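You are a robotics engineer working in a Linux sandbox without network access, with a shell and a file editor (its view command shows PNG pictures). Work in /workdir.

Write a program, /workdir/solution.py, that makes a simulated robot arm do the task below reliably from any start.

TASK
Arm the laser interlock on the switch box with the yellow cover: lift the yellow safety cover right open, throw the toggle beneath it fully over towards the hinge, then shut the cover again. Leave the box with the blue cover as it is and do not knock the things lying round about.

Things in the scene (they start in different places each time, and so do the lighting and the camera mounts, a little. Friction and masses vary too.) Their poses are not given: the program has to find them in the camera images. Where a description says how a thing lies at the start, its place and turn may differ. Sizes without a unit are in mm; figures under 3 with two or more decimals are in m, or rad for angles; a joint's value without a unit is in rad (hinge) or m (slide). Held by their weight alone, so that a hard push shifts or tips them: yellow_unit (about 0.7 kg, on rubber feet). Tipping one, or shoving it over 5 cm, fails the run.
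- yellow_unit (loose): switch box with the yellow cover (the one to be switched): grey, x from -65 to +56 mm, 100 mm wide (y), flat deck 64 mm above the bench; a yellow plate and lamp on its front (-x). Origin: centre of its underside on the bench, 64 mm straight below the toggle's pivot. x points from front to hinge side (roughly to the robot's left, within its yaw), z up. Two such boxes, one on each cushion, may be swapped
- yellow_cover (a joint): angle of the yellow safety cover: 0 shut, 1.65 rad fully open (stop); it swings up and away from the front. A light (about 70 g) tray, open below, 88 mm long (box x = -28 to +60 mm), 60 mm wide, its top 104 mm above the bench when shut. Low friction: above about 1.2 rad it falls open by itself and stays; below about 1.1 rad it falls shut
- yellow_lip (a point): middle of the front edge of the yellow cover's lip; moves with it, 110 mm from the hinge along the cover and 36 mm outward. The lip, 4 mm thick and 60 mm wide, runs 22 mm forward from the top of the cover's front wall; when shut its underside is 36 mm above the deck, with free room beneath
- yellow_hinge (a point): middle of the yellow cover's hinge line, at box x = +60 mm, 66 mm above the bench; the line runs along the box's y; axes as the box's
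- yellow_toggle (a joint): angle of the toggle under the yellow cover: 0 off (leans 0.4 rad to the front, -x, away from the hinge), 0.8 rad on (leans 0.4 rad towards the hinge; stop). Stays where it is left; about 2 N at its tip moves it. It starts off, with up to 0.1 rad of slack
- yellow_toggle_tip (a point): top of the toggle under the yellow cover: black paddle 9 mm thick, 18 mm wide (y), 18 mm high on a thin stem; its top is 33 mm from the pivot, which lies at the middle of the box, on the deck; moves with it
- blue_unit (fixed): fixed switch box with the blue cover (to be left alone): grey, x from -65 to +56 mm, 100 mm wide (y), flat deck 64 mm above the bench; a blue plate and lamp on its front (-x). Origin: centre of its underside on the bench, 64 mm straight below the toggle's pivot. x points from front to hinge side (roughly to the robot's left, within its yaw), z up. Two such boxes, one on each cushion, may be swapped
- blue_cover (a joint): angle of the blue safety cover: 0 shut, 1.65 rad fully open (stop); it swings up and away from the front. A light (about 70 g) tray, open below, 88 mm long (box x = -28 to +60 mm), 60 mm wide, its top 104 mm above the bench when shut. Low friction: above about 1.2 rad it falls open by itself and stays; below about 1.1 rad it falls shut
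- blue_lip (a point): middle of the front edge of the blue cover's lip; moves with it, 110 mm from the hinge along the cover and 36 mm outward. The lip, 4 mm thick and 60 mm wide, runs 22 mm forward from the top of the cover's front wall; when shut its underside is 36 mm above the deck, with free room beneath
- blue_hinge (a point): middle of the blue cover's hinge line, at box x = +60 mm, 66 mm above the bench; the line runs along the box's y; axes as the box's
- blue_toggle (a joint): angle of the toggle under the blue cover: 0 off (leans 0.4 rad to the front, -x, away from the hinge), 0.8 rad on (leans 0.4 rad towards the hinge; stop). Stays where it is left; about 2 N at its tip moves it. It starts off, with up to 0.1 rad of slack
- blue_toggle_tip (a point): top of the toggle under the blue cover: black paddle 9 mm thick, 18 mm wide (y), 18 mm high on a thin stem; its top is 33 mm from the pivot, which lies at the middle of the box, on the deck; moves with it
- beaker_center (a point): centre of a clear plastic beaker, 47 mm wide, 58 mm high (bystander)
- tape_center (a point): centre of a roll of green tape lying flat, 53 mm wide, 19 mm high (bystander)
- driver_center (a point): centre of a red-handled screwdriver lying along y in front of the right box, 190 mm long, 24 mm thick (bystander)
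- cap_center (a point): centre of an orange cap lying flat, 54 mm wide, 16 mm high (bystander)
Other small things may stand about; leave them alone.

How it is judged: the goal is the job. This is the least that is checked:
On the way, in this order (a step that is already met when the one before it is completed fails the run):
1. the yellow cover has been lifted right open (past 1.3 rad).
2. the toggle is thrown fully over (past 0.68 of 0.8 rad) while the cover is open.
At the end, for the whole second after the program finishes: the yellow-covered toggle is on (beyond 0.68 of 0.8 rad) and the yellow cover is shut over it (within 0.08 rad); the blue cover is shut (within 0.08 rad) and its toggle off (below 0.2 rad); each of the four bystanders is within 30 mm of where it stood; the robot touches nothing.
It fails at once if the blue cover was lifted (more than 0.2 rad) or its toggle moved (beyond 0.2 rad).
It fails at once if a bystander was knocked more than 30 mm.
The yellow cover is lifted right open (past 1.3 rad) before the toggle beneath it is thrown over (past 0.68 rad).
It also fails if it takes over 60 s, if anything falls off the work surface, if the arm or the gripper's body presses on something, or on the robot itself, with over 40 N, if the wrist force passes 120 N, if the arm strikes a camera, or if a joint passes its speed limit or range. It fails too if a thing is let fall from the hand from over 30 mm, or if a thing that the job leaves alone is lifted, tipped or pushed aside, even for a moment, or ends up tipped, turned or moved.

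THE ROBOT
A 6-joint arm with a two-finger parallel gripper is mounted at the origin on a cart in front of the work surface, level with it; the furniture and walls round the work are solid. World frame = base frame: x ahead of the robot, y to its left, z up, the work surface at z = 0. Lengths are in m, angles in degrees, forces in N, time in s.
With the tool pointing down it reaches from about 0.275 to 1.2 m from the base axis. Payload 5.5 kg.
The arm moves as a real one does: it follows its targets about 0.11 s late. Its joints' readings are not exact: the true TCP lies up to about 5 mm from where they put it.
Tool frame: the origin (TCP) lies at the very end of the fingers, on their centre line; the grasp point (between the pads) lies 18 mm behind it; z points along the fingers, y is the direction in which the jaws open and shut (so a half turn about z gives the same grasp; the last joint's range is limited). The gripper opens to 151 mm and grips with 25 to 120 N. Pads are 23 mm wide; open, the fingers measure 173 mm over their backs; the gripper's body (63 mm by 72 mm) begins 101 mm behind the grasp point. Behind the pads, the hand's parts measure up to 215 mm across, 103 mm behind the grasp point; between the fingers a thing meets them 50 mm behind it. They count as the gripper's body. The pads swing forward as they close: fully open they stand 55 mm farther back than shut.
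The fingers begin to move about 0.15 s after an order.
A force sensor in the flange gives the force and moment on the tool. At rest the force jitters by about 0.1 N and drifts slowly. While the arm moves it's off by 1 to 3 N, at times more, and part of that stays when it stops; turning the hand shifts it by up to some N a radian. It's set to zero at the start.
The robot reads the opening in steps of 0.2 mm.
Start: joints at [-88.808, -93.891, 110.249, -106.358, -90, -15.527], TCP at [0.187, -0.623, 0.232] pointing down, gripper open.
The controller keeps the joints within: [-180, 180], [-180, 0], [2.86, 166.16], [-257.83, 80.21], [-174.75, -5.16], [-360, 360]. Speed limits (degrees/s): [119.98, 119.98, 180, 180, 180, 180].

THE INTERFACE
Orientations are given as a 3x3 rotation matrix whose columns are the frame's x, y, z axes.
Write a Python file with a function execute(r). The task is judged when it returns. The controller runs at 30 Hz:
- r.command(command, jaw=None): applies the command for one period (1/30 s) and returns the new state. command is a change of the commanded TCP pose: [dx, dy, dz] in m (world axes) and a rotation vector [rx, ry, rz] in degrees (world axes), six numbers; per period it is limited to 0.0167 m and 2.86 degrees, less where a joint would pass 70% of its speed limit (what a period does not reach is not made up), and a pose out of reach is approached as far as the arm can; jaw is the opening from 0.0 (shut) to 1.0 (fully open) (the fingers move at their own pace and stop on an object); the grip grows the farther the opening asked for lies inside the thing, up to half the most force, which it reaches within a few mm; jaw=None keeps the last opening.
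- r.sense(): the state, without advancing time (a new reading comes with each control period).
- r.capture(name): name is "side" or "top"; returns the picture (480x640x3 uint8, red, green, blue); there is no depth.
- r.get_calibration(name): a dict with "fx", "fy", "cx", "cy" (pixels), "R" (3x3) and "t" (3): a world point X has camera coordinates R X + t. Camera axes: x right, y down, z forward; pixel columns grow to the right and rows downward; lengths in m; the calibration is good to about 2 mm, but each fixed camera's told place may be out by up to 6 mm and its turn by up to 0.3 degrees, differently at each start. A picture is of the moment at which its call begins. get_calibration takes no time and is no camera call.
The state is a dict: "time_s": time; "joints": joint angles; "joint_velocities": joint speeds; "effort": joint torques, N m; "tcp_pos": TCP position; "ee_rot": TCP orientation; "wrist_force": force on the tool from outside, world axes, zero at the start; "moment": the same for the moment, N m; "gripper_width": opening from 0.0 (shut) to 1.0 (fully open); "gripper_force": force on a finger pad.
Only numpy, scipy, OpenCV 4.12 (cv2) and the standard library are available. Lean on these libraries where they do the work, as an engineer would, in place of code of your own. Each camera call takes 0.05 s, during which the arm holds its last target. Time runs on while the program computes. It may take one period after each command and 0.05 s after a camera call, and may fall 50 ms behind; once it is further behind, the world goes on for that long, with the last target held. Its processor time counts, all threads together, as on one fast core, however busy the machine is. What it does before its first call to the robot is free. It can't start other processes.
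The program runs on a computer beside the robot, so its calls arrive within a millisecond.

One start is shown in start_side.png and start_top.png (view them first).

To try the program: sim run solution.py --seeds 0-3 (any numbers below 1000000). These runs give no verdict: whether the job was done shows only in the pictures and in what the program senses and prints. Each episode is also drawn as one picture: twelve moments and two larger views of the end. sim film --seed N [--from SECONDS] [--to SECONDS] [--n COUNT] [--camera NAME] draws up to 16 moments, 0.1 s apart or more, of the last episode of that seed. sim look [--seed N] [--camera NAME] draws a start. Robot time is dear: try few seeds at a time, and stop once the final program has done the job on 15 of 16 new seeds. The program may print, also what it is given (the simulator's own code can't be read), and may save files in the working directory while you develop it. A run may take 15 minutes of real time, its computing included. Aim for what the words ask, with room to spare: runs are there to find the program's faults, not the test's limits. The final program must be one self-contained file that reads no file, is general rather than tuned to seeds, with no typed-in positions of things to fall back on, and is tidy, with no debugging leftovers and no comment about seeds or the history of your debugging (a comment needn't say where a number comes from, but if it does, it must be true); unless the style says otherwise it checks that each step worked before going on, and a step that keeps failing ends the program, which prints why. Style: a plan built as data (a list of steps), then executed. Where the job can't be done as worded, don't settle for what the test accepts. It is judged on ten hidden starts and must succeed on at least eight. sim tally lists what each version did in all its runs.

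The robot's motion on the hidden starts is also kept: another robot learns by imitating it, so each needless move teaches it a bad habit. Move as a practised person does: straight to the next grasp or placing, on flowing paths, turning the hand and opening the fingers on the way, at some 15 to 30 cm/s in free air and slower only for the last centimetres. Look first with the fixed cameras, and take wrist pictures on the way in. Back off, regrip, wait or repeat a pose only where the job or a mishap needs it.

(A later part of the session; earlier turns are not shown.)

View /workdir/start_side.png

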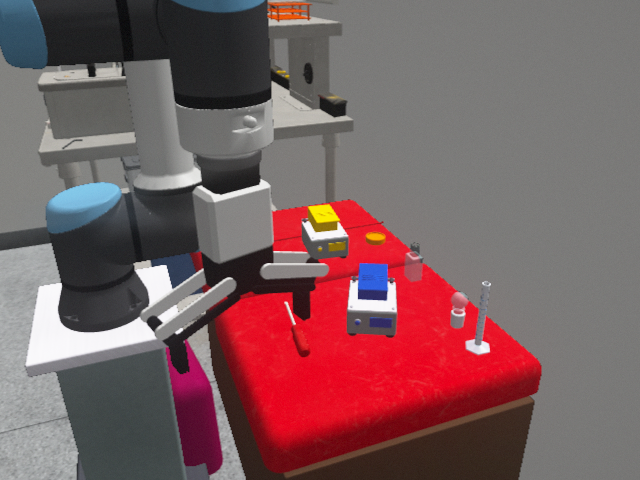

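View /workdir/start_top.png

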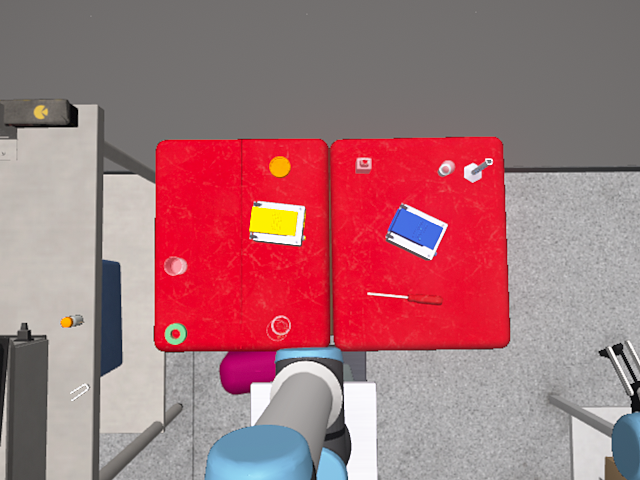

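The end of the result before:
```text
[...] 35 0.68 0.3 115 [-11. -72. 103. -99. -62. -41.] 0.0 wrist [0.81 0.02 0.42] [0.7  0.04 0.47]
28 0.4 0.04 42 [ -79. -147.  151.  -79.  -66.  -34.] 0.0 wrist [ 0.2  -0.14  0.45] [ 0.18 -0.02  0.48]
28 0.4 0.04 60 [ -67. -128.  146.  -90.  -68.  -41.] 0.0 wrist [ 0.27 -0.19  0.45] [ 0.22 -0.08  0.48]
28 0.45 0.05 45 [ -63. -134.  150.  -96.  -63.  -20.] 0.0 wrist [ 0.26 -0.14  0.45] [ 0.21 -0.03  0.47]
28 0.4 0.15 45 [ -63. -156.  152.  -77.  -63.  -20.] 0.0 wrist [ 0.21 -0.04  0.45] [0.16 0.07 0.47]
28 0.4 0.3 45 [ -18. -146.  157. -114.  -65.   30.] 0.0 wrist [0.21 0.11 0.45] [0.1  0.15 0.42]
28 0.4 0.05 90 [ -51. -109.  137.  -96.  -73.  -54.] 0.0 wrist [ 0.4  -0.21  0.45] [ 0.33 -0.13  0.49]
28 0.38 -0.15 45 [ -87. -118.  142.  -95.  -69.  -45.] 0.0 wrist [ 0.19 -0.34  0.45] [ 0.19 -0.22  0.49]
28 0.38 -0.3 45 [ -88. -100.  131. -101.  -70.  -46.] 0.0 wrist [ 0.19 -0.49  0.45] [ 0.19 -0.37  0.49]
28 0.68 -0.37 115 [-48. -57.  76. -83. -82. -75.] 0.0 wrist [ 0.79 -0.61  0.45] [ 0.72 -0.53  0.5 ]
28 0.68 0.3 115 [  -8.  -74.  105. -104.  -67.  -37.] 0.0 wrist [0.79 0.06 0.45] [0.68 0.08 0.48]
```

```bash
cd /workdir; cat > solution.py <<'E'
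"""Arm the interlock: lift the yellow cover, throw the toggle, shut the cover.

The shut fingers scoop the lip up and push the toggle over; the parted fingers
then take the lip loosely between them and lower it.  Nothing is gripped, so the
loose box is never dragged.  The top camera finds the box, sights the fingertip
against it (which cancels camera and arm errors alike) and checks every step.

Geometry is in mm and degrees in the box frame: x towards the hinge, z up.
"""
from dataclasses import dataclass
from typing import Callable

import cv2
import numpy as np
from scipy.interpolate import CubicSpline, PchipInterpolator
from scipy.ndimage import map_coordinates
from scipy.optimize import least_squares
from scipy.spatial.transform import Rotation

# Switch box
DECK_Z, COVER_Z = 64.0, 104.0
LIP_X, COVER_LENGTH, COVER_WIDTH = -50.0, 110.0, 60.0
HINGE = np.array([60.0, 0.0, 66.0])
LIP_UNDERSIDE = 34.0            # outward from the hinge
COVER_OPEN = 94.5
TOGGLE_LENGTH, PADDLE_HALF = 33.0, 4.5

# Hand
STROKE, LINK = 151.0, 80.0      # full opening; links on which the pads swing
FINGER, PAD_WIDTH, PAD_LENGTH = 11.0, 23.0, 32.0
WRIST_BACK = 400.0              # fingertips to wrist centre
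WRIST_CLEAR = 300.0             # wrist centre's least comfortable distance from the base axis
TILT = 35.0                     # working lean of the hand from the vertical

# Motion
PERIOD = 1 / 30
ACCEL = 600.0                   # mm/s^2
TURN_RATE = 55.0                # deg/s
BUMP_FORCE = 14.0               # N
TRIES = 3


class Failure(Exception):
    """A step did not work; the message says why."""


# ------------------------------------------------------------------ geometry

@dataclass
class Frame:
    """An upright frame in the world."""
    origin: np.ndarray
    yaw: float

    @property
    def rotation(self):
        return Rotation.from_euler("z", self.yaw, degrees=True)

    def world(self, points):
        return np.asarray(points, float) @ self.rotation.as_matrix().T + self.origin


@dataclass
class Waypoint:
    """TCP in the box frame, the hand's tilt, the jaw opening and the speed (mm/s) there."""
    tcp: np.ndarray
    tilt: float
    opening: float
    speed: float


def hand_axes(tilt):
    """Directions along the fingers and across the jaws (towards the upper finger)."""
    s, c = np.sin(np.radians(tilt)), np.cos(np.radians(tilt))
    return np.array([s, 0.0, -c]), np.array([c, 0.0, s])


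def on_cover(angle, along, outward):
    """A point of the cover's mid-plane when it stands at the given angle."""
    return HINGE + Rotation.from_euler("y", angle, degrees=True).apply([-along, 0.0, outward])


def tip_at(x, z, speed, tilt=TILT, opening=0.0):
    """Waypoint with the upper finger's leading edge at (x, z)."""
    _, across = hand_axes(tilt)
    return Waypoint(np.array([x, 0.0, z]) - (opening / 2 + FINGER) * across, tilt, opening, speed)


def lip_at(angle, tilt, depth, side, opening, speed):
    """Waypoint with the lip's edge `depth` behind the fingertips and `side` off their centre line."""
    along, across = hand_axes(tilt)
    setback = LINK - np.sqrt(LINK ** 2 - (opening / 2) ** 2)
    edge = on_cover(angle, COVER_LENGTH, LIP_UNDERSIDE)
    return Waypoint(edge + (depth + setback) * along - side * across, tilt, opening, speed)


# -------------------------------------------------------------------- vision

class Camera:
    def __init__(self, robot, name):
        self.robot, self.name = robot, name
        cal = robot.get_calibration(name)
        self.R, self.t = np.asarray(cal["R"]), 1000 * np.asarray(cal["t"])
        self.focal = np.array([cal["fx"], cal["fy"]])
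        self.centre = np.array([cal["cx"], cal["cy"]])

    def capture(self):
        return self.robot.capture(self.name)

    def project(self, points):
        p = np.asarray(points) @ self.R.T + self.t
        return p[..., :2] / p[..., 2:] * self.focal + self.centre

    def on_plane(self, pixels, z):
        """World points at height z seen at these pixels."""
        xy = (np.asarray(pixels) - self.centre) / self.focal
        rays = np.concatenate([xy, np.ones_like(xy[..., :1])], axis=-1) @ self.R
        eye = -self.R.T @ self.t
        return eye + rays * (z - eye[2]) / rays[..., 2:]

    def sample(self, channel, points):
        uv = self.project(points)
        return map_coordinates(channel, [uv[..., 1], uv[..., 0]], output=float, order=1, mode="nearest")


def yellow_mask(image):
    return cv2.inRange(cv2.cvtColor(image, cv2.COLOR_RGB2HSV), (23, 130, 110), (36, 255, 255))


def brightness(image):
    r, g, b = cv2.split(image)
    return cv2.max(cv2.max(r, g), b)


def find_shut_cover(camera, image):
    """The box frame, from the outline of the shut yellow cover's top."""
    mask = cv2.morphologyEx(yellow_mask(image), cv2.MORPH_OPEN, np.ones((5, 5), np.uint8))
    candidates = []
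    for contour in cv2.findContours(mask, cv2.RETR_EXTERNAL, cv2.CHAIN_APPROX_SIMPLE)[0]:
        outline = camera.on_plane(contour[:, 0], COVER_Z)[:, :2]
        centre, (length, width), yaw = cv2.minAreaRect(np.float32(outline))
        if length < width:
            length, width, yaw = width, length, yaw + 90
        misfit = abs(length - COVER_LENGTH) + abs(width - COVER_WIDTH)
        candidates.append((misfit, centre, length, yaw % 180))     # the hinge lies to the robot's left
    if not candidates or min(candidates)[0] > 25:
        raise Failure("no shut yellow cover in view")
    _, centre, length, yaw = min(candidates)
    origin = Frame(np.r_[centre, 0.0], yaw).world([-LIP_X - length / 2, 0, 0])

    # Refine on the lip and the two sides; the hinge can blur the rear edge.
    r, g, b = cv2.split(image)
    yellowness = cv2.GaussianBlur(np.float32(cv2.min(r, g)) - b, (0, 0), 1.0)
    half_level = camera.sample(yellowness, [origin + [0, 0, COVER_Z]])[0] / 2
    edges = [(x, y, COVER_Z) for x in np.linspace(-42, 45, 20) for y in (-COVER_WIDTH / 2, COVER_WIDTH / 2)]
    edges += [(LIP_X, y, COVER_Z) for y in np.linspace(-22, 22, 12)]

    def frame(step):
        return Frame(origin + [step[0], step[1], 0], yaw + step[2])

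    fit = least_squares(lambda step: camera.sample(yellowness, frame(step).world(edges)) - half_level,
                        np.zeros(3), max_nfev=8)
    return frame(fit.x)


def sight_fingertip(camera, image, background, tcp, rotation):
    """Where the shut fingers' tip is seen, less where the joints put it (world mm, level)."""
    zoom, reach, search = 4, 9, 9           # the last two in pixels
    block = rotation.apply([(x, y, z) for z in (0, -PAD_LENGTH) for y in (-FINGER, FINGER)
                            for x in (-PAD_WIDTH / 2, PAD_WIDTH / 2)]) + tcp
    edge = max(block[:2].mean(axis=0), block[2:4].mean(axis=0), key=lambda p: p[2])
    expected = camera.project(edge)

    def patch(picture):
        size = 2 * (reach + search) * zoom + 1
        warp = np.c_[np.eye(2) / zoom, expected - reach - search]
        return cv2.warpAffine(np.float32(brightness(picture)), warp, (size, size),
                              flags=cv2.INTER_LINEAR | cv2.WARP_INVERSE_MAP)

    # Positive where the picture has gone black, negative where it is as bright as before.
    now, before = patch(image), patch(background)
    black = np.percentile(now, 3)
    contrast = np.maximum(before - black, 1)
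    evidence = np.clip(before + black - 2 * now, -contrast, contrast)

    shape = np.zeros((2 * reach * zoom + 1,) * 2, np.uint8)
    hull = cv2.convexHull(np.int32(16 * zoom * (camera.project(block) - expected + reach)))
    cv2.fillConvexPoly(shape, hull, 1, shift=4)
    near = cv2.circle(np.zeros_like(shape), (reach * zoom,) * 2, 7 * zoom, 1, -1)
    halo = cv2.dilate(shape, cv2.getStructuringElement(cv2.MORPH_ELLIPSE, (4 * zoom + 1,) * 2))
    template = (2 * np.float32(shape) - halo) * near

    _, score, _, best = cv2.minMaxLoc(cv2.matchTemplate(np.float32(evidence), template, cv2.TM_CCORR))
    if score < 0.35 * np.abs(template).sum() * np.median(contrast):
        raise Failure("the fingertip was not seen")
    return camera.on_plane(expected + np.array(best) / zoom - search, edge[2]) - edge


# -------------------------------------------------------------------- motion

class Arm:
    """Follows smooth paths and keeps track of the commanded pose."""

    def __init__(self, robot):
        self.robot = robot
        state = robot.sense()
        self.tcp = 1000 * np.asarray(state["tcp_pos"])
        self.rotation = Rotation.from_matrix(state["ee_rot"])
        self.opening = STROKE * state["gripper_width"]
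        self.velocity = np.zeros(3)

    def measured(self):
        state = self.robot.sense()
        return 1000 * np.asarray(state["tcp_pos"]), Rotation.from_matrix(state["ee_rot"])

    def command(self, tcp, rotation, opening):
        turn = (rotation * self.rotation.inv()).as_rotvec(degrees=True)
        state = self.robot.command(np.r_[(tcp - self.tcp) / 1000, turn], jaw=opening / STROKE)
        self.tcp, self.rotation, self.opening = tcp, rotation, opening
        return np.asarray(state["wrist_force"])

    def follow(self, points, rotations, openings, speeds):
        """One spline from the commanded pose through the points; the last speed is the exit speed."""
        points = np.vstack([self.tcp, points])
        knots = np.r_[0, np.cumsum(np.sqrt(np.linalg.norm(np.diff(points, axis=0), axis=1) + 1e-3))]
        place = CubicSpline(knots, points, bc_type="natural")
        start = self.rotation
        turn = PchipInterpolator(knots, np.vstack([np.zeros(3), (rotations * start.inv()).as_rotvec()]))
        jaw = PchipInterpolator(knots, np.r_[self.opening, openings])

        # Speed limits from the waypoints, the bends and the hand's turning, then from acceleration.
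        u = np.linspace(0, knots[-1], 300)
        d1, d2 = place(u, 1), place(u, 2)
        rate = np.linalg.norm(d1, axis=1) + 1e-9
        bend = np.linalg.norm(np.cross(d1, d2), axis=1) / rate ** 3 + 1e-9
        twist = np.degrees(np.linalg.norm(turn(u, 1), axis=1)) / rate + 1e-9
        cruise = np.interp(u, knots, np.r_[speeds[0], speeds[:-1], speeds[-1] or speeds[-2]])
        limit = np.minimum.reduce([cruise, np.sqrt(ACCEL / bend), TURN_RATE / twist]) ** 2
        limit[0] = min(limit[0], max(self.velocity @ d1[0] / rate[0], 0) ** 2)
        limit[-1] = min(limit[-1], speeds[-1] ** 2)
        ds = np.linalg.norm(np.diff(place(u), axis=0), axis=1)
        gain = 2 * ACCEL * np.r_[0, np.cumsum(ds)]
        limit = np.minimum.accumulate(limit - gain) + gain
        limit = np.minimum.accumulate((limit + gain)[::-1])[::-1] - gain
        speed = np.sqrt(np.maximum(limit, 0))
        times = np.r_[0, np.cumsum(2 * ds / (speed[:-1] + speed[1:] + 1e-9))]
        ticks = np.interp(np.linspace(0, times[-1], int(np.ceil(times[-1] / PERIOD)) + 1)[1:], times, u)

        rest_force = np.asarray(self.robot.sense()["wrist_force"])
        self.velocity = np.zeros(3)
        for tcp, rotvec, opening in zip(place(ticks), turn(ticks), jaw(ticks)):
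            force = self.command(tcp, Rotation.from_rotvec(rotvec) * start, max(opening, 0.0))
            if np.linalg.norm(force - rest_force) > BUMP_FORCE:
                self.command(*self.measured(), self.opening)
                raise Failure("the hand met something in its way")
        self.velocity = speed[-1] * d1[-1] / rate[-1]


# ----------------------------------------------------------------------- job

class Job:
    """The box as seen, the box as the arm must aim at it, and the checks."""

    def __init__(self, robot):
        self.camera = Camera(robot, "top")
        self.background = self.camera.capture()
        self.seen = find_shut_cover(self.camera, self.background)
        self.aim = self.seen
        self.arm = Arm(robot)
        self.roll = self.choose_roll()

    def choose_roll(self):
        """The least sideways lean that keeps the wrist clear of the base."""
        for roll in range(0, 21, 5):
            along = self.hand_rotation(TILT, roll).apply([0, 0, 1])
            wrist = self.aim.world(SIGHT.tcp) - WRIST_BACK * along
            if np.linalg.norm(wrist[:2]) >= WRIST_CLEAR:
                break
        return roll

    def hand_rotation(self, tilt, roll):
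        along, across = hand_axes(tilt)
        upright = Rotation.from_matrix(np.c_[np.cross(along, across), -across, along])
        return self.aim.rotation * Rotation.from_rotvec(-roll * across, degrees=True) * upright

    def move(self, path):
        self.arm.follow(self.aim.world([w.tcp for w in path]),
                        Rotation.concatenate([self.hand_rotation(w.tilt, self.roll * w.tilt / TILT) for w in path]),
                        [w.opening for w in path], [w.speed for w in path])

    def check_fingertip(self):
        tcp, rotation = self.arm.measured()
        offset = sight_fingertip(self.camera, self.camera.capture(), self.background, tcp, rotation)
        self.aim = Frame(self.seen.origin - offset, self.seen.yaw)
        print("offset", offset.round(1), self.seen, self.roll)

    def check_open(self):
        self.camera.capture()

    def check_toggle(self):
        self.camera.capture()

    def check_shut(self):
        print(find_shut_cover(self.camera, self.camera.capture()))


@dataclass
class Step:
    name: str
    path: list
    check: Callable


SIGHT = tip_at(-74, 122, 70)

PLAN = [
    Step("reach the box",
         [tip_at(-105, 185, 280), SIGHT],
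         Job.check_fingertip),
    Step("lift the cover open",
         [tip_at(-65, 98, 70), tip_at(-54, 88, 55),
          lip_at(-1, TILT, 13, FINGER, 0, 50), lip_at(8, TILT, 15, FINGER, 0, 90),
          lip_at(30, 33, 14, FINGER, 0, 150), lip_at(55, 30, 12, FINGER, 0, 150),
          lip_at(70, 27, 10, FINGER, 0, 110), lip_at(81, 25, 8, FINGER, 0, 0)],
         lambda job: None),
    Step("come back to the toggle",
         [tip_at(35, 168, 200, tilt=28), tip_at(-22, 130, 90)],
         Job.check_open),
    Step("throw the toggle",
         [tip_at(-33, 104, 90), tip_at(-28, 89, 60), tip_at(-15, 85.5, 40), tip_at(-4, 87, 35), tip_at(7, 88, 0)],
         Job.check_toggle),
    Step("shut the cover",
         [tip_at(3, 105, 150), tip_at(25, 165, 220, tilt=22, opening=12), tip_at(85, 196, 180, tilt=7, opening=26),
          lip_at(COVER_OPEN, 0, -10, -2, 26, 80), lip_at(COVER_OPEN, 0, 11, -2, 26, 0)],
         lambda job: None),
    Step("shut the cover",
         [lip_at(80, 4, 12, -2, 26, 110), lip_at(60, 12, 13, -6, 26, 120), lip_at(38, 22, 14, -15, 30, 140),
          lip_at(17, 31, 14, -20, 40, 110), lip_at(1, TILT, 14, -22, 44, 50),
          tip_at(-16, 121, 70, opening=44), tip_at(-40, 128, 150, opening=44), tip_at(-70, 160, 0, opening=44)],
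         Job.check_shut),
]


def execute(r):
    try:
        job = Job(r)
        for step in PLAN:
            job.move(step.path)
            step.check(job)
    except Failure as why:
        print(why)
E
cat > wrap.py <<'E'

import pickle
_ex=execute
class _R:
    def __init__(s,r): s.r=r; s.log=[]; s.pics=[]
    def __getattr__(s,n): return getattr(s.r,n)
    def command(s,c,jaw=None):
        st=s.r.command(c,jaw=jaw); s.log.append((np.array(c),jaw,st)); return st
    def capture(s,n):
        st=s.r.sense(); im=s.r.capture(n); s.pics.append((len(s.log),st,im)); return im
_jobs=[]; _ji=Job.__init__
def _init(s,r): _jobs.append(s); _ji(s,r); s.seen0=s.seen
Job.__init__=_init
def execute(r):
    w=_R(r); _ex(w); j=_jobs[-1]; r.command(np.zeros(6))
    for _ in range(8): w.command(np.zeros(6))
    w.capture('top')
    f='data/r%d_%d.pkl'%(j.seen0.origin[0],j.seen0.origin[1]); print(f)
    pickle.dump(dict(log=w.log,pics=w.pics,cal=r.get_calibration('top'),seen=(j.seen0.origin,j.seen0.yaw),aim=(j.aim.origin,j.aim.yaw)),open(f,'wb'))
E
cat > dry.py <<'E'
import numpy as np,pickle,cv2,time
import solution as S
from scipy.spatial.transform import Rotation
class R:
    def __init__(s,d): s.d=d; s.p=d['s']['tcp_pos'].copy(); s.R=Rotation.from_matrix(d['s']['ee_rot']); s.j=1; s.L=[]
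    def sense(s): return dict(tcp_pos=s.p,ee_rot=s.R.as_matrix(),gripper_width=s.j,wrist_force=np.zeros(3))
    def capture(s,n): return s.d[n][0]
    def get_calibration(s,n): return s.d[n][1]
    def command(s,c,jaw=None):
        s.p=s.p+c[:3]; s.R=Rotation.from_rotvec(c[3:],degrees=True)*s.R; s.j=jaw; s.L.append((s.p*1000,s.R,jaw*151,c)); return s.sense()
r=R(pickle.load(open('data/p11_1010.pkl','rb'))); t=time.time(); j=S.Job(r); print(time.time()-t,j.seen,j.roll); print('wrist',j.aim.world(S.SIGHT.tcp)-400*j.hand_rotation(35,j.roll).apply([0,0,1]),j.aim.world(S.SIGHT.tcp)-400*j.hand_rotation(35,0).apply([0,0,1]))
ims=[]
for st in S.PLAN:
    n=len(r.L); j.move(st.path); L=r.L[n:]; C=np.array([l[3] for l in L])
    print(st.name,len(L)/30,np.linalg.norm(C[:,:3],axis=1).max()*30,np.linalg.norm(C[:,3:],axis=1).max()*30)
    im=np.full((620,800,3),255,np.uint8); px=lambda P:np.int32(np.c_[(np.array(P)[:,0]+130)*3,(240-np.array(P)[:,2])*3])
    cv2.polylines(im,[px([(-65,0,40),(-65,0,64),(56,0,64),(56,0,40)])],0,(0,0,0))
    for a in (0,94.5): cv2.polylines(im,[px([S.on_cover(a,*p) for p in((0,-2),(88,-2),(88,34),(110,34),(110,38),(0,38))])],1,(0,160,220),2)
    cv2.polylines(im,[px([S.on_cover(a,110,34) for a in range(95)])],0,(0,160,220))
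    for a in (-23,23): cv2.polylines(im,[px(Rotation.from_euler('y',a,degrees=True).apply([(-4.5,0,15),(4.5,0,15),(4.5,0,33),(-4.5,0,33)])+[0,0,64])],1,(0,0,0))
    for k,(p,Q,w,c) in enumerate(L):
        for sg in(-1,1):
            sb=80-np.sqrt(max(6400-w*w/4,0))
            P=j.aim.rotation.inv().apply(Q.apply([(0,sg*(w/2+y),z-sb) for y,z in((0,-32),(0,0),(11,0),(11,-32))])+p-j.aim.origin)
            if k%5==0 or k==len(L)-1: cv2.polylines(im,[px(P)],0,(200,120,120) if sg<0 else (120,200,120))
            cv2.circle(im,tuple(map(int,px(P)[2 if sg<0 else 1])),2,(255,0,0) if sg<0 else (0,130,0),-1)
    ims.append(im)
while len(ims)<6: ims.append(im*0)
cv2.imwrite('z.png',cv2.resize(np.vstack([np.hstack(ims[:3]),np.hstack(ims[3:6])]),None,fx=.8,fy=.8,interpolation=cv2.INTER_AREA))
E
python3 dry.py
```

View /workdir/z.png

```text
0.019646406173706055 Frame(origin=array([459.84731597,  44.4402736 ,   0.        ]), yaw=np.float64(61.170858885962886)) 0
wrist [ 309.18836264 -229.27748729  443.35147692] [ 309.18836264 -229.27748729  443.35147692]
reach the box 2.966666666666667 0.27716742499024355 32.21975476484394
lift the cover open 2.3 0.148352028383231 14.267533036262744
come back to the toggle 0.9 0.1998104693742319 16.234929379675414
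throw the toggle 1.4666666666666666 0.08938111811410548 2.082974982765212e-13
shut the cover 1.6333333333333333 0.2126978474462742 51.53621452444661
shut the cover 2.6 0.14848710000869036 42.20163818397812
```

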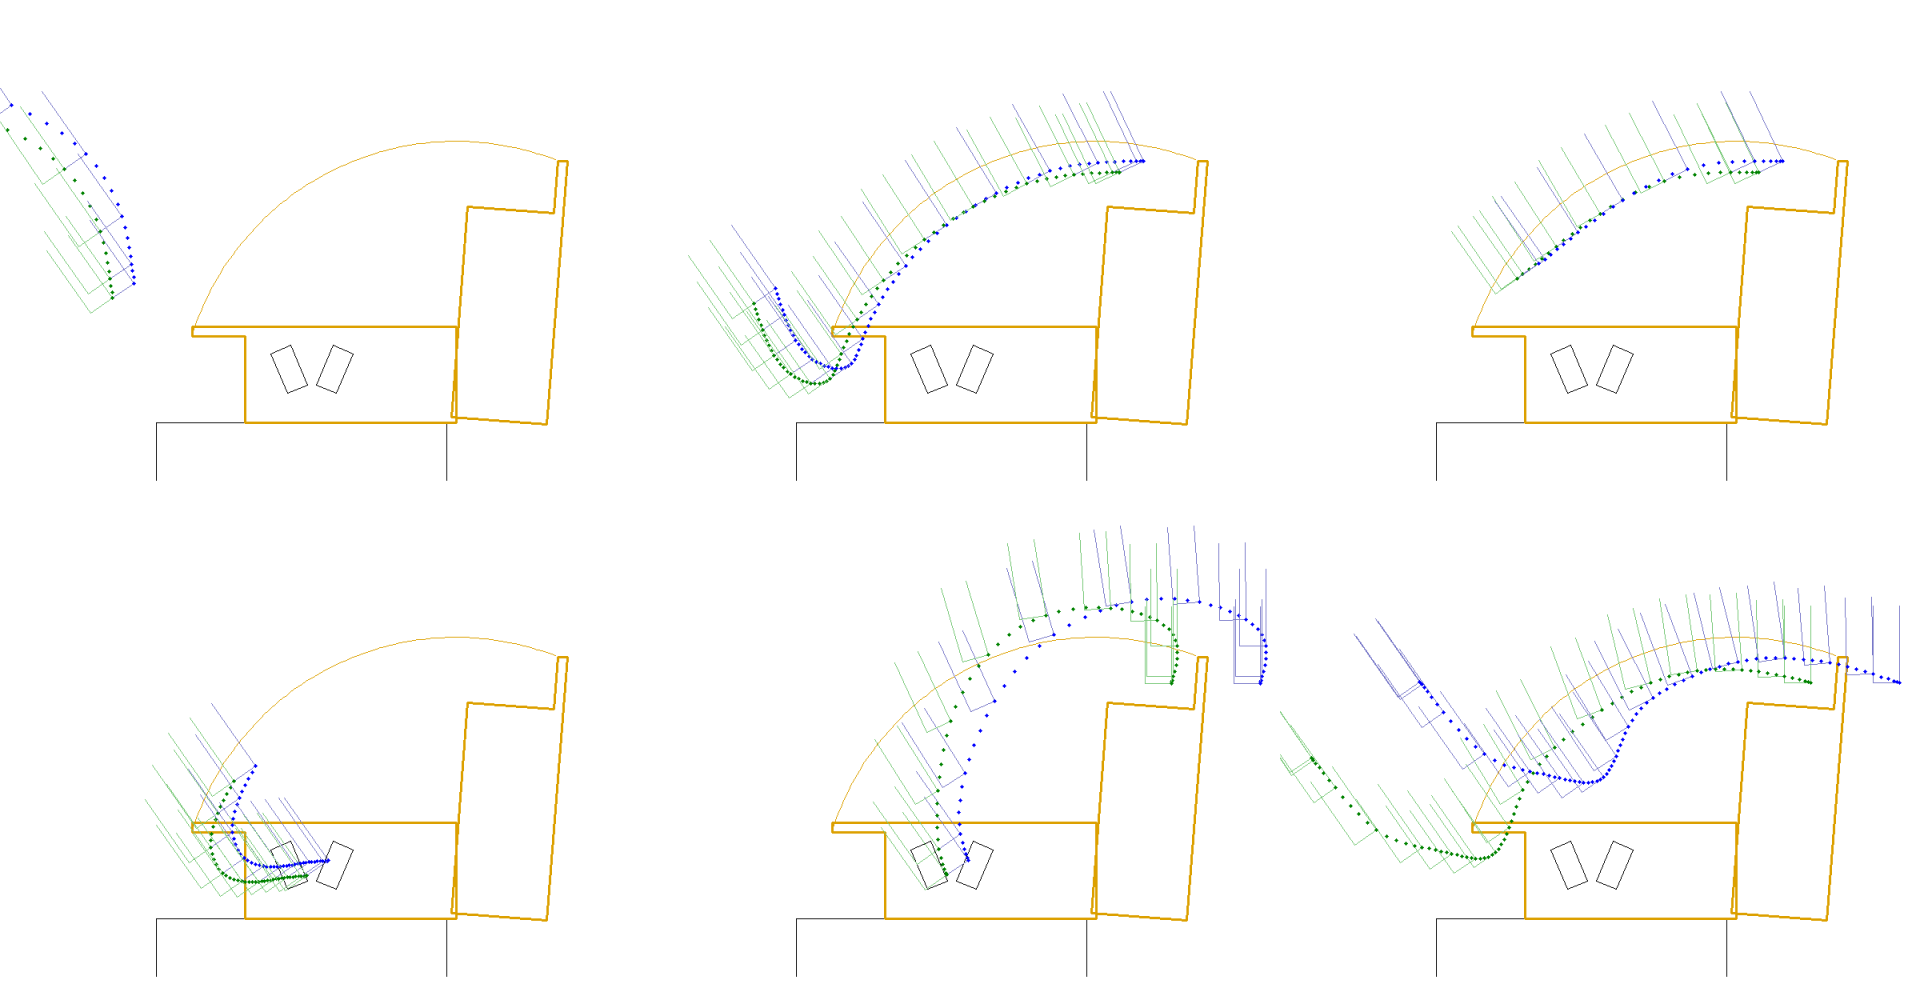

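```bash
cd /workdir; sed -i 's/from_rotvec(-roll \* across/from_rotvec(roll * across/' solution.py; cat solution.py wrap.py > dev.py; sim run dev.py --seeds 0-1; cat > v3.py <<'E'
import pickle,glob,sys,os,cv2,numpy as np,solution as S
class R:
    def __init__(s,c): s.c=c
    def get_calibration(s,n): return s.c
n=int(sys.argv[1]); fs=sorted(glob.glob('data/r*.pkl'),key=os.path.getmtime)[-n:]; rows=[]
for f in fs:
    d=pickle.load(open(f,'rb')); cam=S.Camera(R(d['cal']),'top'); F=S.Frame(*d['seen']); A=S.Frame(*d['aim']); row=[]
    x,y=np.meshgrid(np.arange(-110,130,.66),np.arange(70,-70,-.66))
    uv=cam.project(F.world(np.stack([x,y,0*x+93],-1))).astype(np.float32)
    for k,st,im in d['pics'][1:6]:
        o=cv2.remap(im,uv[...,0],uv[...,1],cv2.INTER_CUBIC)
        for xx in(-17,0,17): o[85:92,int((xx+110)/.66)]=(0,200,0)
        cv2.putText(o,f[5:-4],(3,12),0,.45,(0,0,0))
        row.append(o)
    while len(row)<5: row.append(row[0]*0)
    rows.append(np.hstack(row))
    if len(sys.argv)>2:
        print(f)
        for i,(c,j,s) in enumerate(d['log']):
            p=A.rotation.inv().apply(s['tcp_pos']*1000-A.origin)+11*S.hand_axes(35)[1]
            if i>=d['pics'][1][0] and (i%3==0 or d['pics'][2][0]+20<i<d['pics'][3][0]+8): print(i,round(s['time_s'],2),p.round(1),A.rotation.inv().apply(s['wrist_force']).round(1),'PIC' if i+1 in [q[0] for q in d['pics']] else '')
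cv2.imwrite('z.png',np.vstack(rows)[...,::-1])
E
python3 v3.py 2 v
```

View /workdir/z.png

```text
seed 0: ran (14.43 s)
  peaks (forces smoothed over 0.04 s; joint_speed as a share of its limit): {'wrist_N': 4.12, 'joint_speed': 0.44}
  printed:
    offset [3.5 2.9 0. ] Frame(origin=array([539.49860194, 206.5753266 ,   0.        ]), yaw=np.float64(91.4093846432749)) 0
    Frame(origin=array([539.58148186, 208.06384848,   0.        ]), yaw=np.float64(91.51002824663776))
    data/r539_206.pkl
seed 1: ran (13.23 s)
  peaks (forces smoothed over 0.04 s; joint_speed as a share of its limit): {'wrist_N': 3.38, 'joint_speed': 0.41}
  printed:
    offset [-1.5  9.2  0. ] Frame(origin=array([ 408.58110903, -251.12644409,    0.        ]), yaw=np.float64(102.84351688613087)) 0
    Frame(origin=array([ 407.55690291, -246.85299412,    0.        ]), yaw=np.float64(102.78871603601246))
    data/r408_-251.pkl
seed 0 drawn, picture: /workdir/pics/film_18_0.png
seed 1 drawn, picture: /workdir/pics/film_18_1.png
2 run
data/r408_-251.pkl
75 2.63 [-64.8  -0.8 122.7] [ 5.4 -3.1  1.1] 
78 2.73 [-65.5  -0.5 117.4] [ 4.6 -2.9  1.1] 
81 2.83 [-66.2  -0.3 110.7] [ 4.6 -3.4  0.8] 
84 2.93 [-6.610e+01 -1.000e-01  1.038e+02] [ 4.5 -2.8  1.2] 
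87 3.03 [-64.2  -0.   97.2] [ 4.1 -3.7  0.3] 
90 3.13 [-60.3   0.   92.1] [ 4.6 -2.8  0.7] 
93 3.23 [-55.5   0.   88.9] [ 4.5 -3.7 -0.4] 
96 3.33 [-50.4   0.   87. ] [ 4.6 -2.8 -0.3] 
99 3.43 [-45.3   0.   86.9] [ 4.6 -3.5  0.1] 
102 3.53 [-41.3   0.   89.9] [ 3.4 -2.5 -0.4] 
105 3.63 [-38.3   0.   95.8] [ 3.2 -3.5 -0.8] 
108 3.73 [-35.2   0.  103.4] [ 4.4 -3.6 -0.9] 
111 3.83 [-30.9   0.  112.2] [ 4.1 -3.1 -0.8] 
114 3.93 [-25.    0.  121.8] [ 4.5 -2.3 -1.8] 
117 4.03 [-17.1  -0.  132.1] [ 5.1 -3.4 -0.8] 
120 4.13 [ -7.   -0.  142.4] [ 4.5 -3.5  0.2] 
123 4.23 [  4.6  -0.  151.6] [ 3.8 -3.6 -0.3] 
126 4.33 [ 1.710e+01 -1.000e-01  1.595e+02] [ 4.  -3.   0.9] 
129 4.43 [ 30.5  -0.  166. ] [ 4.4 -3.3  0.8] 
132 4.53 [ 4.360e+01 -1.000e-01  1.705e+02] [ 5.1 -3.8  0.9] 
135 4.63 [ 5.56e+01 -1.00e-01  1.73e+02] [ 5.1 -4.6  0.7] 
138 4.73 [ 6.660e+01 -1.000e-01  1.741e+02] [ 5.7 -3.7  1.3] 
141 4.83 [ 7.490e+01 -1.000e-01  1.745e+02] [ 6.6 -3.4  1.1] 
144 4.93 [ 78.1  -0.  174.5] [ 6.6 -3.   0.5] 
147 5.03 [ 75.2   0.  174.5] [ 6.7 -3.   0.9] 
150 5.13 [ 66.3  -0.  174.5] [ 7.1 -3.8  1. ] 
153 5.23 [ 51.5  -0.2 173.3] [ 8.  -3.9  0.9] 
156 5.33 [ 33.4  -0.2 168.5] [ 4.8 -2.4  1.2] 
159 5.43 [ 1.750e+01 -1.000e-01  1.605e+02] [ 4.4 -3.4 -0.3] 
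162 5.53 [  4.8  -0.  151.9] [ 4.6 -3.8  0.9] 
165 5.63 [ -5.6  -0.  143.8] [ 5.3 -4.   0.5] 
168 5.73 [-14.3   0.  136.5] [ 5.6 -3.1  0.4] PIC
171 5.88 [-22.5   0.  128.9] [ 5.  -3.1  0.9] 
174 5.98 [-26.4  -0.  122.2] [ 4.4 -1.9  0.5] 
177 6.08 [-30.1  -0.  114.3] [ 4.  -3.8  1.2] 
180 6.18 [-32.5  -0.  105.8] [ 4.3 -3.3  0.7] 
183 6.28 [-32.2  -0.1  97.6] [ 4.3 -3.3  0.1] 
186 6.38 [-29.4   0.   91.2] [ 4.5 -2.9 -0.1] 
189 6.48 [-25.    0.   87.5] [ 4.1 -3.5 -0.4] 
190 6.52 [-23.4   0.   86.8] [ 4.2 -3.1  0.3] 
191 6.55 [-21.8   0.   86.3] [ 5.2 -3.5  0.5] 
192 6.58 [-20.3   0.   85.9] [ 4.6 -3.   0.6] 
193 6.62 [-18.8   0.   85.7] [ 4.8 -3.2  0. ] 
194 6.65 [-17.3   0.   85.6] [ 4.4 -3.3  0.4] 
195 6.68 [-16.1   0.   85.6] [ 1.5 -2.5  1.5] 
196 6.72 [-14.9  -0.   85.6] [ 1.  -2.5  1.8] 
197 6.75 [-13.7  -0.   85.7] [ 1.5 -3.4  1.9] 
198 6.78 [-12.4  -0.1  85.9] [ 2.  -2.9  1.7] 
199 6.82 [-11.2  -0.1  86. ] [ 2.  -3.3  1.3] 
200 6.85 [-9.9 -0.1 86.2] [ 2.2 -3.3  1.8] 
201 6.88 [-8.7 -0.1 86.4] [ 1.9 -3.5  2.2] 
202 6.92 [-7.5 -0.1 86.6] [ 2.2 -2.8  2.3] 
203 6.95 [-6.3 -0.1 86.8] [ 2.3 -2.8  2.9] 
204 6.98 [-5.2 -0.1 87. ] [ 2.  -3.2  2.7] 
205 7.02 [-4.  -0.1 87.2] [ 2.  -3.2  2.4] 
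206 7.05 [-2.8 -0.1 87.3] [ 2.1 -3.6  1.1] 
207 7.08 [-1.6 -0.1 87.4] [ 2.3 -3.2  0.4] 
208 7.12 [-0.5 -0.  87.5] [ 3.  -2.9 -0.6] 
209 7.15 [ 0.7 -0.  87.6] [ 2.9 -3.3 -0.7] 
210 7.18 [ 1.9 -0.  87.7] [ 2.6 -2.8 -1.2] 
211 7.22 [ 3.  -0.  87.8] [ 2.5 -3.4 -0.9] 
212 7.25 [ 4.2 -0.  87.8] [ 2.4 -3.  -0.8] PIC
213 7.33 [ 6.2 -0.  88. ] [ 2.9 -3.1 -0.5] 
214 7.37 [ 6.5 -0.  88. ] [ 2.7 -3.  -0.4] 
215 7.4 [ 6.6  0.  88.3] [ 2.6 -3.3 -0.8] 
216 7.43 [ 6.5  0.  88.8] [ 4.5 -3.3 -0.2] 
217 7.47 [ 6.3  0.1 89.8] [ 4.6 -3.3 -0.2] 
218 7.5 [ 5.9  0.1 91.3] [ 4.8 -3.2 -0.2] 
219 7.53 [ 5.4  0.1 93.4] [ 4.7 -3.1 -1.2] 
220 7.57 [ 4.7  0.1 96.2] [ 4.5 -2.7 -1.1] 
222 7.63 [3.700e+00 1.000e-01 1.036e+02] [ 3.3 -3.  -1.4] 
225 7.73 [3.600e+00 1.000e-01 1.182e+02] [ 2.6 -2.5  0.1] 
228 7.83 [6.600e+00 1.000e-01 1.354e+02] [ 4.9 -2.3  1.1] 
231 7.93 [ 12.8  -0.  153.9] [ 3.9 -3.1  1.5] 
234 8.03 [ 2.330e+01 -1.000e-01  1.718e+02] [ 6.2 -2.5  1.1] 
237 8.13 [ 37.6  -0.2 186. ] [ 6.  -3.9  1.6] 
240 8.23 [ 54.5  -0.2 195.2] [ 8.  -2.9  0.8] 
243 8.33 [ 71.9  -0.2 199.4] [ 7.5 -2.6  1.3] 
246 8.43 [ 87.6  -0.2 199.3] [ 8.2 -3.6  0.9] 
249 8.53 [ 1.003e+02 -1.000e-01  1.964e+02] [ 8.7 -2.6  0.5] 
252 8.63 [ 1.096e+02 -1.000e-01  1.916e+02] [ 9.4 -3.1  0.6] 
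255 8.73 [ 1.146e+02 -1.000e-01  1.852e+02] [ 8.2 -3.7  0.1] 
258 8.83 [ 1.154e+02 -1.000e-01  1.776e+02] [ 7.6 -3.3  0.4] 
261 8.93 [114.5   0.  170.7] [ 7.8 -2.8 -1.3] 
264 9.03 [1.136e+02 1.000e-01 1.677e+02] [ 7.9 -3.3 -0.6] 
267 9.13 [1.103e+02 1.000e-01 1.682e+02] [ 9.4 -3.1  0.1] 
270 9.23 [102.4  -0.  170.4] [ 8.4 -3.7  1.1] 
273 9.33 [ 9.200e+01 -1.000e-01  1.727e+02] [ 8.  -3.1  1. ] 
276 9.43 [ 8.110e+01 -1.000e-01  1.741e+02] [ 8.5 -3.3  1.4] 
279 9.53 [ 6.990e+01 -1.000e-01  1.744e+02] [ 8.3 -2.6  0.9] 
282 9.63 [ 5.840e+01 -1.000e-01  1.733e+02] [ 7.3 -2.5  1.2] 
285 9.73 [ 4.680e+01 -1.000e-01  1.704e+02] [ 7.  -3.7  1.8] 
288 9.83 [ 3.520e+01 -1.000e-01  1.656e+02] [ 6.3 -3.6  2.1] 
291 9.93 [ 2.370e+01 -1.000e-01  1.587e+02] [ 5.8 -3.7  1.1] 
294 10.03 [ 1.320e+01 -1.000e-01  1.507e+02] [ 4.5 -3.6  0.6] 
297 10.13 [  4.8  -0.  141.6] [ 3.8 -4.   0.9] 
300 10.23 [ -0.9   0.  132. ] [ 4.1 -3.4  1.7] 
303 10.33 [ -4.4   0.  123. ] [ 3.9 -3.8  0. ] 
306 10.43 [ -7.1   0.  115.3] [ 4.7 -3.3  0.9] 
309 10.53 [-1.020e+01  1.000e-01  1.095e+02] [ 4.4 -3.1 -0.8] 
312 10.63 [-1.420e+01  1.000e-01  1.063e+02] [ 4.8 -3.4 -0.7] 
315 10.73 [-1.940e+01  1.000e-01  1.056e+02] [ 4.9 -3.1 -0. ] 
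318 10.83 [-25.3   0.  106.4] [ 5.9 -2.9  0.4] 
321 10.93 [-31.7   0.  107.8] [ 5.2 -3.4  0.7] 
324 11.03 [-39.1  -0.  109.4] [ 5.2 -2.8  0.9] 
327 11.13 [-48.8   0.  111.9] [ 5.5 -3.2 -0.5] 
330 11.23 [-60.4   0.  117.7] [ 5.3 -3.3 -0.1] 
333 11.33 [-71.3   0.  127.3] [ 5.7 -3.4  0.3] 
336 11.43 [-80.3  -0.  137.4] [ 3.8 -2.5  0.1] 
339 11.53 [-8.590e+01 -1.000e-01  1.443e+02] [ 3.4 -3.1  1.2] PIC
342 11.72 [-88.1  -0.  147.3] [ 4.5 -3.2  0.2] 
345 11.82 [-88.   -0.  147.4] [ 4.7 -3.1 -0. ] 
data/r539_206.pkl
111 3.83 [-71.   -3.3 121.2] [-5.2  9.5  3.5] 
114 3.93 [-70.1  -2.5 115.3] [-4.4 10.4  2.2] 
117 4.03 [-68.7  -1.4 108.7] [-4.6 10.3  3. ] 
120 4.13 [-66.7  -0.5 102.2] [-6.4  9.7  2.5] 
123 4.23 [-63.6   0.   96.2] [-5.8  9.8  2.6] 
126 4.33 [-59.4   0.2  91.6] [-5.  10.3  2.2] 
129 4.43 [-54.6   0.1  88.4] [-4.7 10.1  2.3] 
132 4.53 [-49.5   0.   86.8] [-4.6  9.6  1.9] 
135 4.63 [-44.6   0.1  87.1] [-4.6  9.7  1.7] 
138 4.73 [-40.9   0.1  90.5] [-7.9  9.7  2.5] 
141 4.83 [-38.1   0.   96.7] [-7.2 10.1  2. ] 
144 4.93 [-34.8   0.  104.4] [-5.2  9.5  1.8] 
147 5.03 [-30.4   0.  113.2] [-5.7  9.5  1.2] 
150 5.13 [-24.3  -0.  122.8] [-5.7 10.9  0.4] 
153 5.23 [-1.62e+01 -1.00e-01  1.33e+02] [-6.1  9.5  1.4] 
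156 5.33 [-6.100e+00 -1.000e-01  1.431e+02] [-5.4  9.8  1.5] 
159 5.43 [ 5.500e+00 -1.000e-01  1.521e+02] [-5.3  9.9  1.6] 
162 5.53 [ 1.800e+01 -1.000e-01  1.599e+02] [-5.5  9.6  2.3] 
165 5.63 [ 3.120e+01 -1.000e-01  1.662e+02] [-4.5 10.7  2. ] 
168 5.73 [ 4.410e+01 -1.000e-01  1.705e+02] [-5.3  9.1  3.2] 
171 5.83 [ 5.59e+01 -1.00e-01  1.73e+02] [-5.2  9.4  1.7] 
174 5.93 [ 66.8  -0.  174. ] [-3.8  8.9  2.6] 
177 6.03 [ 75.    0.  174.4] [-3.4  9.7  2.1] 
180 6.13 [7.800e+01 1.000e-01 1.744e+02] [-3.5 10.   1.6] 
183 6.23 [7.510e+01 1.000e-01 1.745e+02] [-3.6 10.4  1.9] 
186 6.33 [ 66.3   0.  174.4] [-3.4 10.5  2.7] 
189 6.43 [ 5.150e+01 -1.000e-01  1.732e+02] [-3.4 10.5  2.3] 
192 6.53 [ 33.6  -0.2 168.3] [-5.7 11.1  2.9] 
195 6.63 [ 17.6  -0.2 160.3] [-5.1 10.1  2.2] 
198 6.73 [ 4.900e+00 -1.000e-01  1.517e+02] [-5.5 10.2  2.5] 
201 6.83 [ -5.6  -0.  143.6] [-5.4  9.5  2.5] 
204 6.93 [-14.3  -0.  136.5] [-4.7  9.9  3. ] PIC
207 7.08 [-2.240e+01 -1.000e-01  1.289e+02] [-4.6  9.6  3.4] 
210 7.18 [-2.640e+01 -1.000e-01  1.222e+02] [-4.2 10.1  3.2] 
213 7.28 [-3.010e+01 -1.000e-01  1.143e+02] [-5.   9.7  2.6] 
216 7.38 [-3.240e+01 -1.000e-01  1.058e+02] [-5.1  9.8  2.9] 
219 7.48 [-32.2  -0.   97.6] [-4.9  9.7  2.3] 
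222 7.58 [-29.5   0.   91.2] [-5.1  9.2  1.7] 
225 7.68 [-25.1   0.1  87.5] [-5.  10.5  2.4] 
226 7.72 [-23.5   0.1  86.8] [-4.6  9.7  2. ] 
227 7.75 [-21.9   0.1  86.3] [-4.8 10.2  2.4] 
228 7.78 [-20.4   0.1  85.9] [-4.3  9.6  2. ] 
229 7.82 [-18.8   0.1  85.7] [-4.6  9.7  2.2] 
230 7.85 [-17.4   0.1  85.6] [-4.9  9.5  2.6] 
231 7.88 [-16.    0.1  85.5] [-4.8  9.8  2.9] 
232 7.92 [-14.6   0.   85.6] [-4.   9.9  2.7] 
233 7.95 [-13.3   0.   85.6] [-4.8 10.1  2.5] 
234 7.98 [-12.    0.   85.7] [-5.2 10.3  2.4] 
235 8.02 [-10.7   0.   85.9] [-6.8 10.1  2.8] 
236 8.05 [-9.6 -0.  86.1] [-7.7 10.3  3.9] 
237 8.08 [-8.5 -0.1 86.3] [-7.7 10.2  4.5] 
238 8.12 [-7.3 -0.2 86.6] [-7.9 10.5  4.8] 
239 8.15 [-6.1 -0.2 86.8] [-8.2 10.8  5. ] 
240 8.18 [-5.  -0.2 87. ] [-7.8 10.5  5.2] 
241 8.22 [-3.8 -0.2 87.2] [-7.7 10.8  5.4] 
242 8.25 [-2.6 -0.2 87.3] [-8.  10.4  5.5] 
243 8.28 [-1.5 -0.2 87.5] [-7.5 10.3  5.6] 
244 8.32 [-0.3 -0.3 87.6] [-7.5 10.6  5.8] 
245 8.35 [ 0.9 -0.2 87.7] [-7.9 10.7  5.4] 
246 8.38 [ 2.  -0.2 87.8] [-7.3 10.2  3.9] 
247 8.42 [ 3.1 -0.2 87.8] [-7.3  9.6  2.3] 
248 8.45 [ 4.2 -0.2 87.9] [-7.2  9.4  1.3] PIC
249 8.53 [ 6.2 -0.1 88. ] [-6.6  8.8  1.2] 
250 8.57 [ 6.5 -0.1 88. ] [-6.9  9.   1.1] 
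251 8.6 [ 6.6  0.  88.2] [-7.1  9.4  0.8] 
252 8.63 [ 6.4  0.1 88.7] [-5.6  9.7  1. ] 
253 8.67 [ 6.2  0.2 89.7] [-4.9 10.   1. ] 
254 8.7 [ 5.8  0.2 91.2] [-4.9  9.9  1.5] 
255 8.73 [ 5.2  0.3 93.3] [-4.5  9.1  1.5] 
256 8.77 [ 4.5  0.3 96.1] [-4.9  9.   0.9] 
258 8.83 [  3.6   0.3 103.5] [-5.9 10.2  0.1] 
261 8.93 [  3.7   0.2 118.1] [-6.5 11.6  1.3] 
264 9.03 [6.60e+00 1.00e-01 1.35e+02] [-7.   9.8  3.5] 
267 9.13 [1.290e+01 1.000e-01 1.534e+02] [-6.   9.4  2.6] 
270 9.23 [ 23.5  -0.  171.2] [-5.4 10.   1.4] 
273 9.33 [ 37.8  -0.  185.4] [-5.2  9.1  1.5] 
276 9.43 [ 5.450e+01 -1.000e-01  1.948e+02] [-3.3  9.8  3. ] 
279 9.53 [ 71.9  -0.2 199.2] [-3.9  9.4  0.9] 
282 9.63 [ 8.760e+01 -1.000e-01  1.992e+02] [-4.4  8.8  1.2] 
285 9.73 [ 1.003e+02 -1.000e-01  1.964e+02] [-3.6  9.8  0.3] 
288 9.83 [ 1.097e+02 -1.000e-01  1.916e+02] [-2.8  9.8  0.7] 
291 9.93 [ 1.147e+02 -1.000e-01  1.852e+02] [-3.3 10.5 -0. ] 
294 10.03 [115.5  -0.  177.5] [-3.   9.7 -0.6] 
297 10.13 [1.144e+02 1.000e-01 1.706e+02] [-4.4  9.3 -1.4] 
300 10.23 [113.3   0.2 167.6] [-3.9 10.2 -0.5] 
303 10.33 [1.101e+02 1.000e-01 1.682e+02] [-3.   9.5 -0.7] 
306 10.43 [1.022e+02 1.000e-01 1.704e+02] [-3.9  9.5  0.4] 
309 10.53 [ 92.   -0.  172.7] [-3.8  9.5  1.4] 
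312 10.63 [ 81.1  -0.  174.1] [-4.6  9.   1.3] 
315 10.73 [ 6.990e+01 -1.000e-01  1.743e+02] [-4.2  9.5  1.4] 
318 10.83 [ 58.4  -0.  173.1] [-4.2 10.3  1.2] 
321 10.93 [ 46.8  -0.  170.2] [-4.5  9.6  1.5] 
324 11.03 [3.530e+01 1.000e-01 1.652e+02] [-4.8  9.6  2.8] 
327 11.13 [2.380e+01 1.000e-01 1.583e+02] [-5.2 10.3  2.4] 
330 11.23 [1.330e+01 1.000e-01 1.502e+02] [-4.2 10.3  2.4] 
333 11.33 [4.900e+00 1.000e-01 1.414e+02] [-5.7 10.7  2. ] 
336 11.43 [ -0.9  -0.  131.9] [-5.9  9.7  1. ] 
339 11.53 [ -4.4  -0.  122.9] [-6.4 10.   2.1] 
342 11.63 [ -7.2   0.  115.3] [-6.  10.   3.1] 
345 11.73 [-1.030e+01  1.000e-01  1.095e+02] [-5.6  9.2  1.8] 
348 11.83 [-14.4   0.2 106.2] [-4.9 10.3  1.6] 
351 11.93 [-1.950e+01  1.000e-01  1.055e+02] [-4.9  9.   2.3] 
354 12.03 [-2.540e+01  1.000e-01  1.063e+02] [-4.9 10.   1.8] 
357 12.13 [-31.7   0.  107.8] [-4.5  9.8  2. ] 
360 12.23 [-39.1   0.  109.4] [-3.9  9.9  2.7] 
363 12.33 [-4.890e+01  1.000e-01  1.118e+02] [-3.7  9.7  2.4] 
366 12.43 [-60.5   0.2 117.6] [-4.2 10.2  1.9] 
369 12.53 [-71.4   0.  127.2] [-3.3 10.   2.6] 
372 12.63 [-80.3  -0.2 137.4] [-4.8 10.5  3.5] 
375 12.73 [-85.8  -0.3 144.4] [-5.5 10.2  3.4] PIC
378 12.92 [-8.800e+01 -1.000e-01  1.474e+02] [-4.9  9.8  2.3] 
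381 13.02 [-88.   -0.  147.4] [-4.8  9.5  2.3]
```

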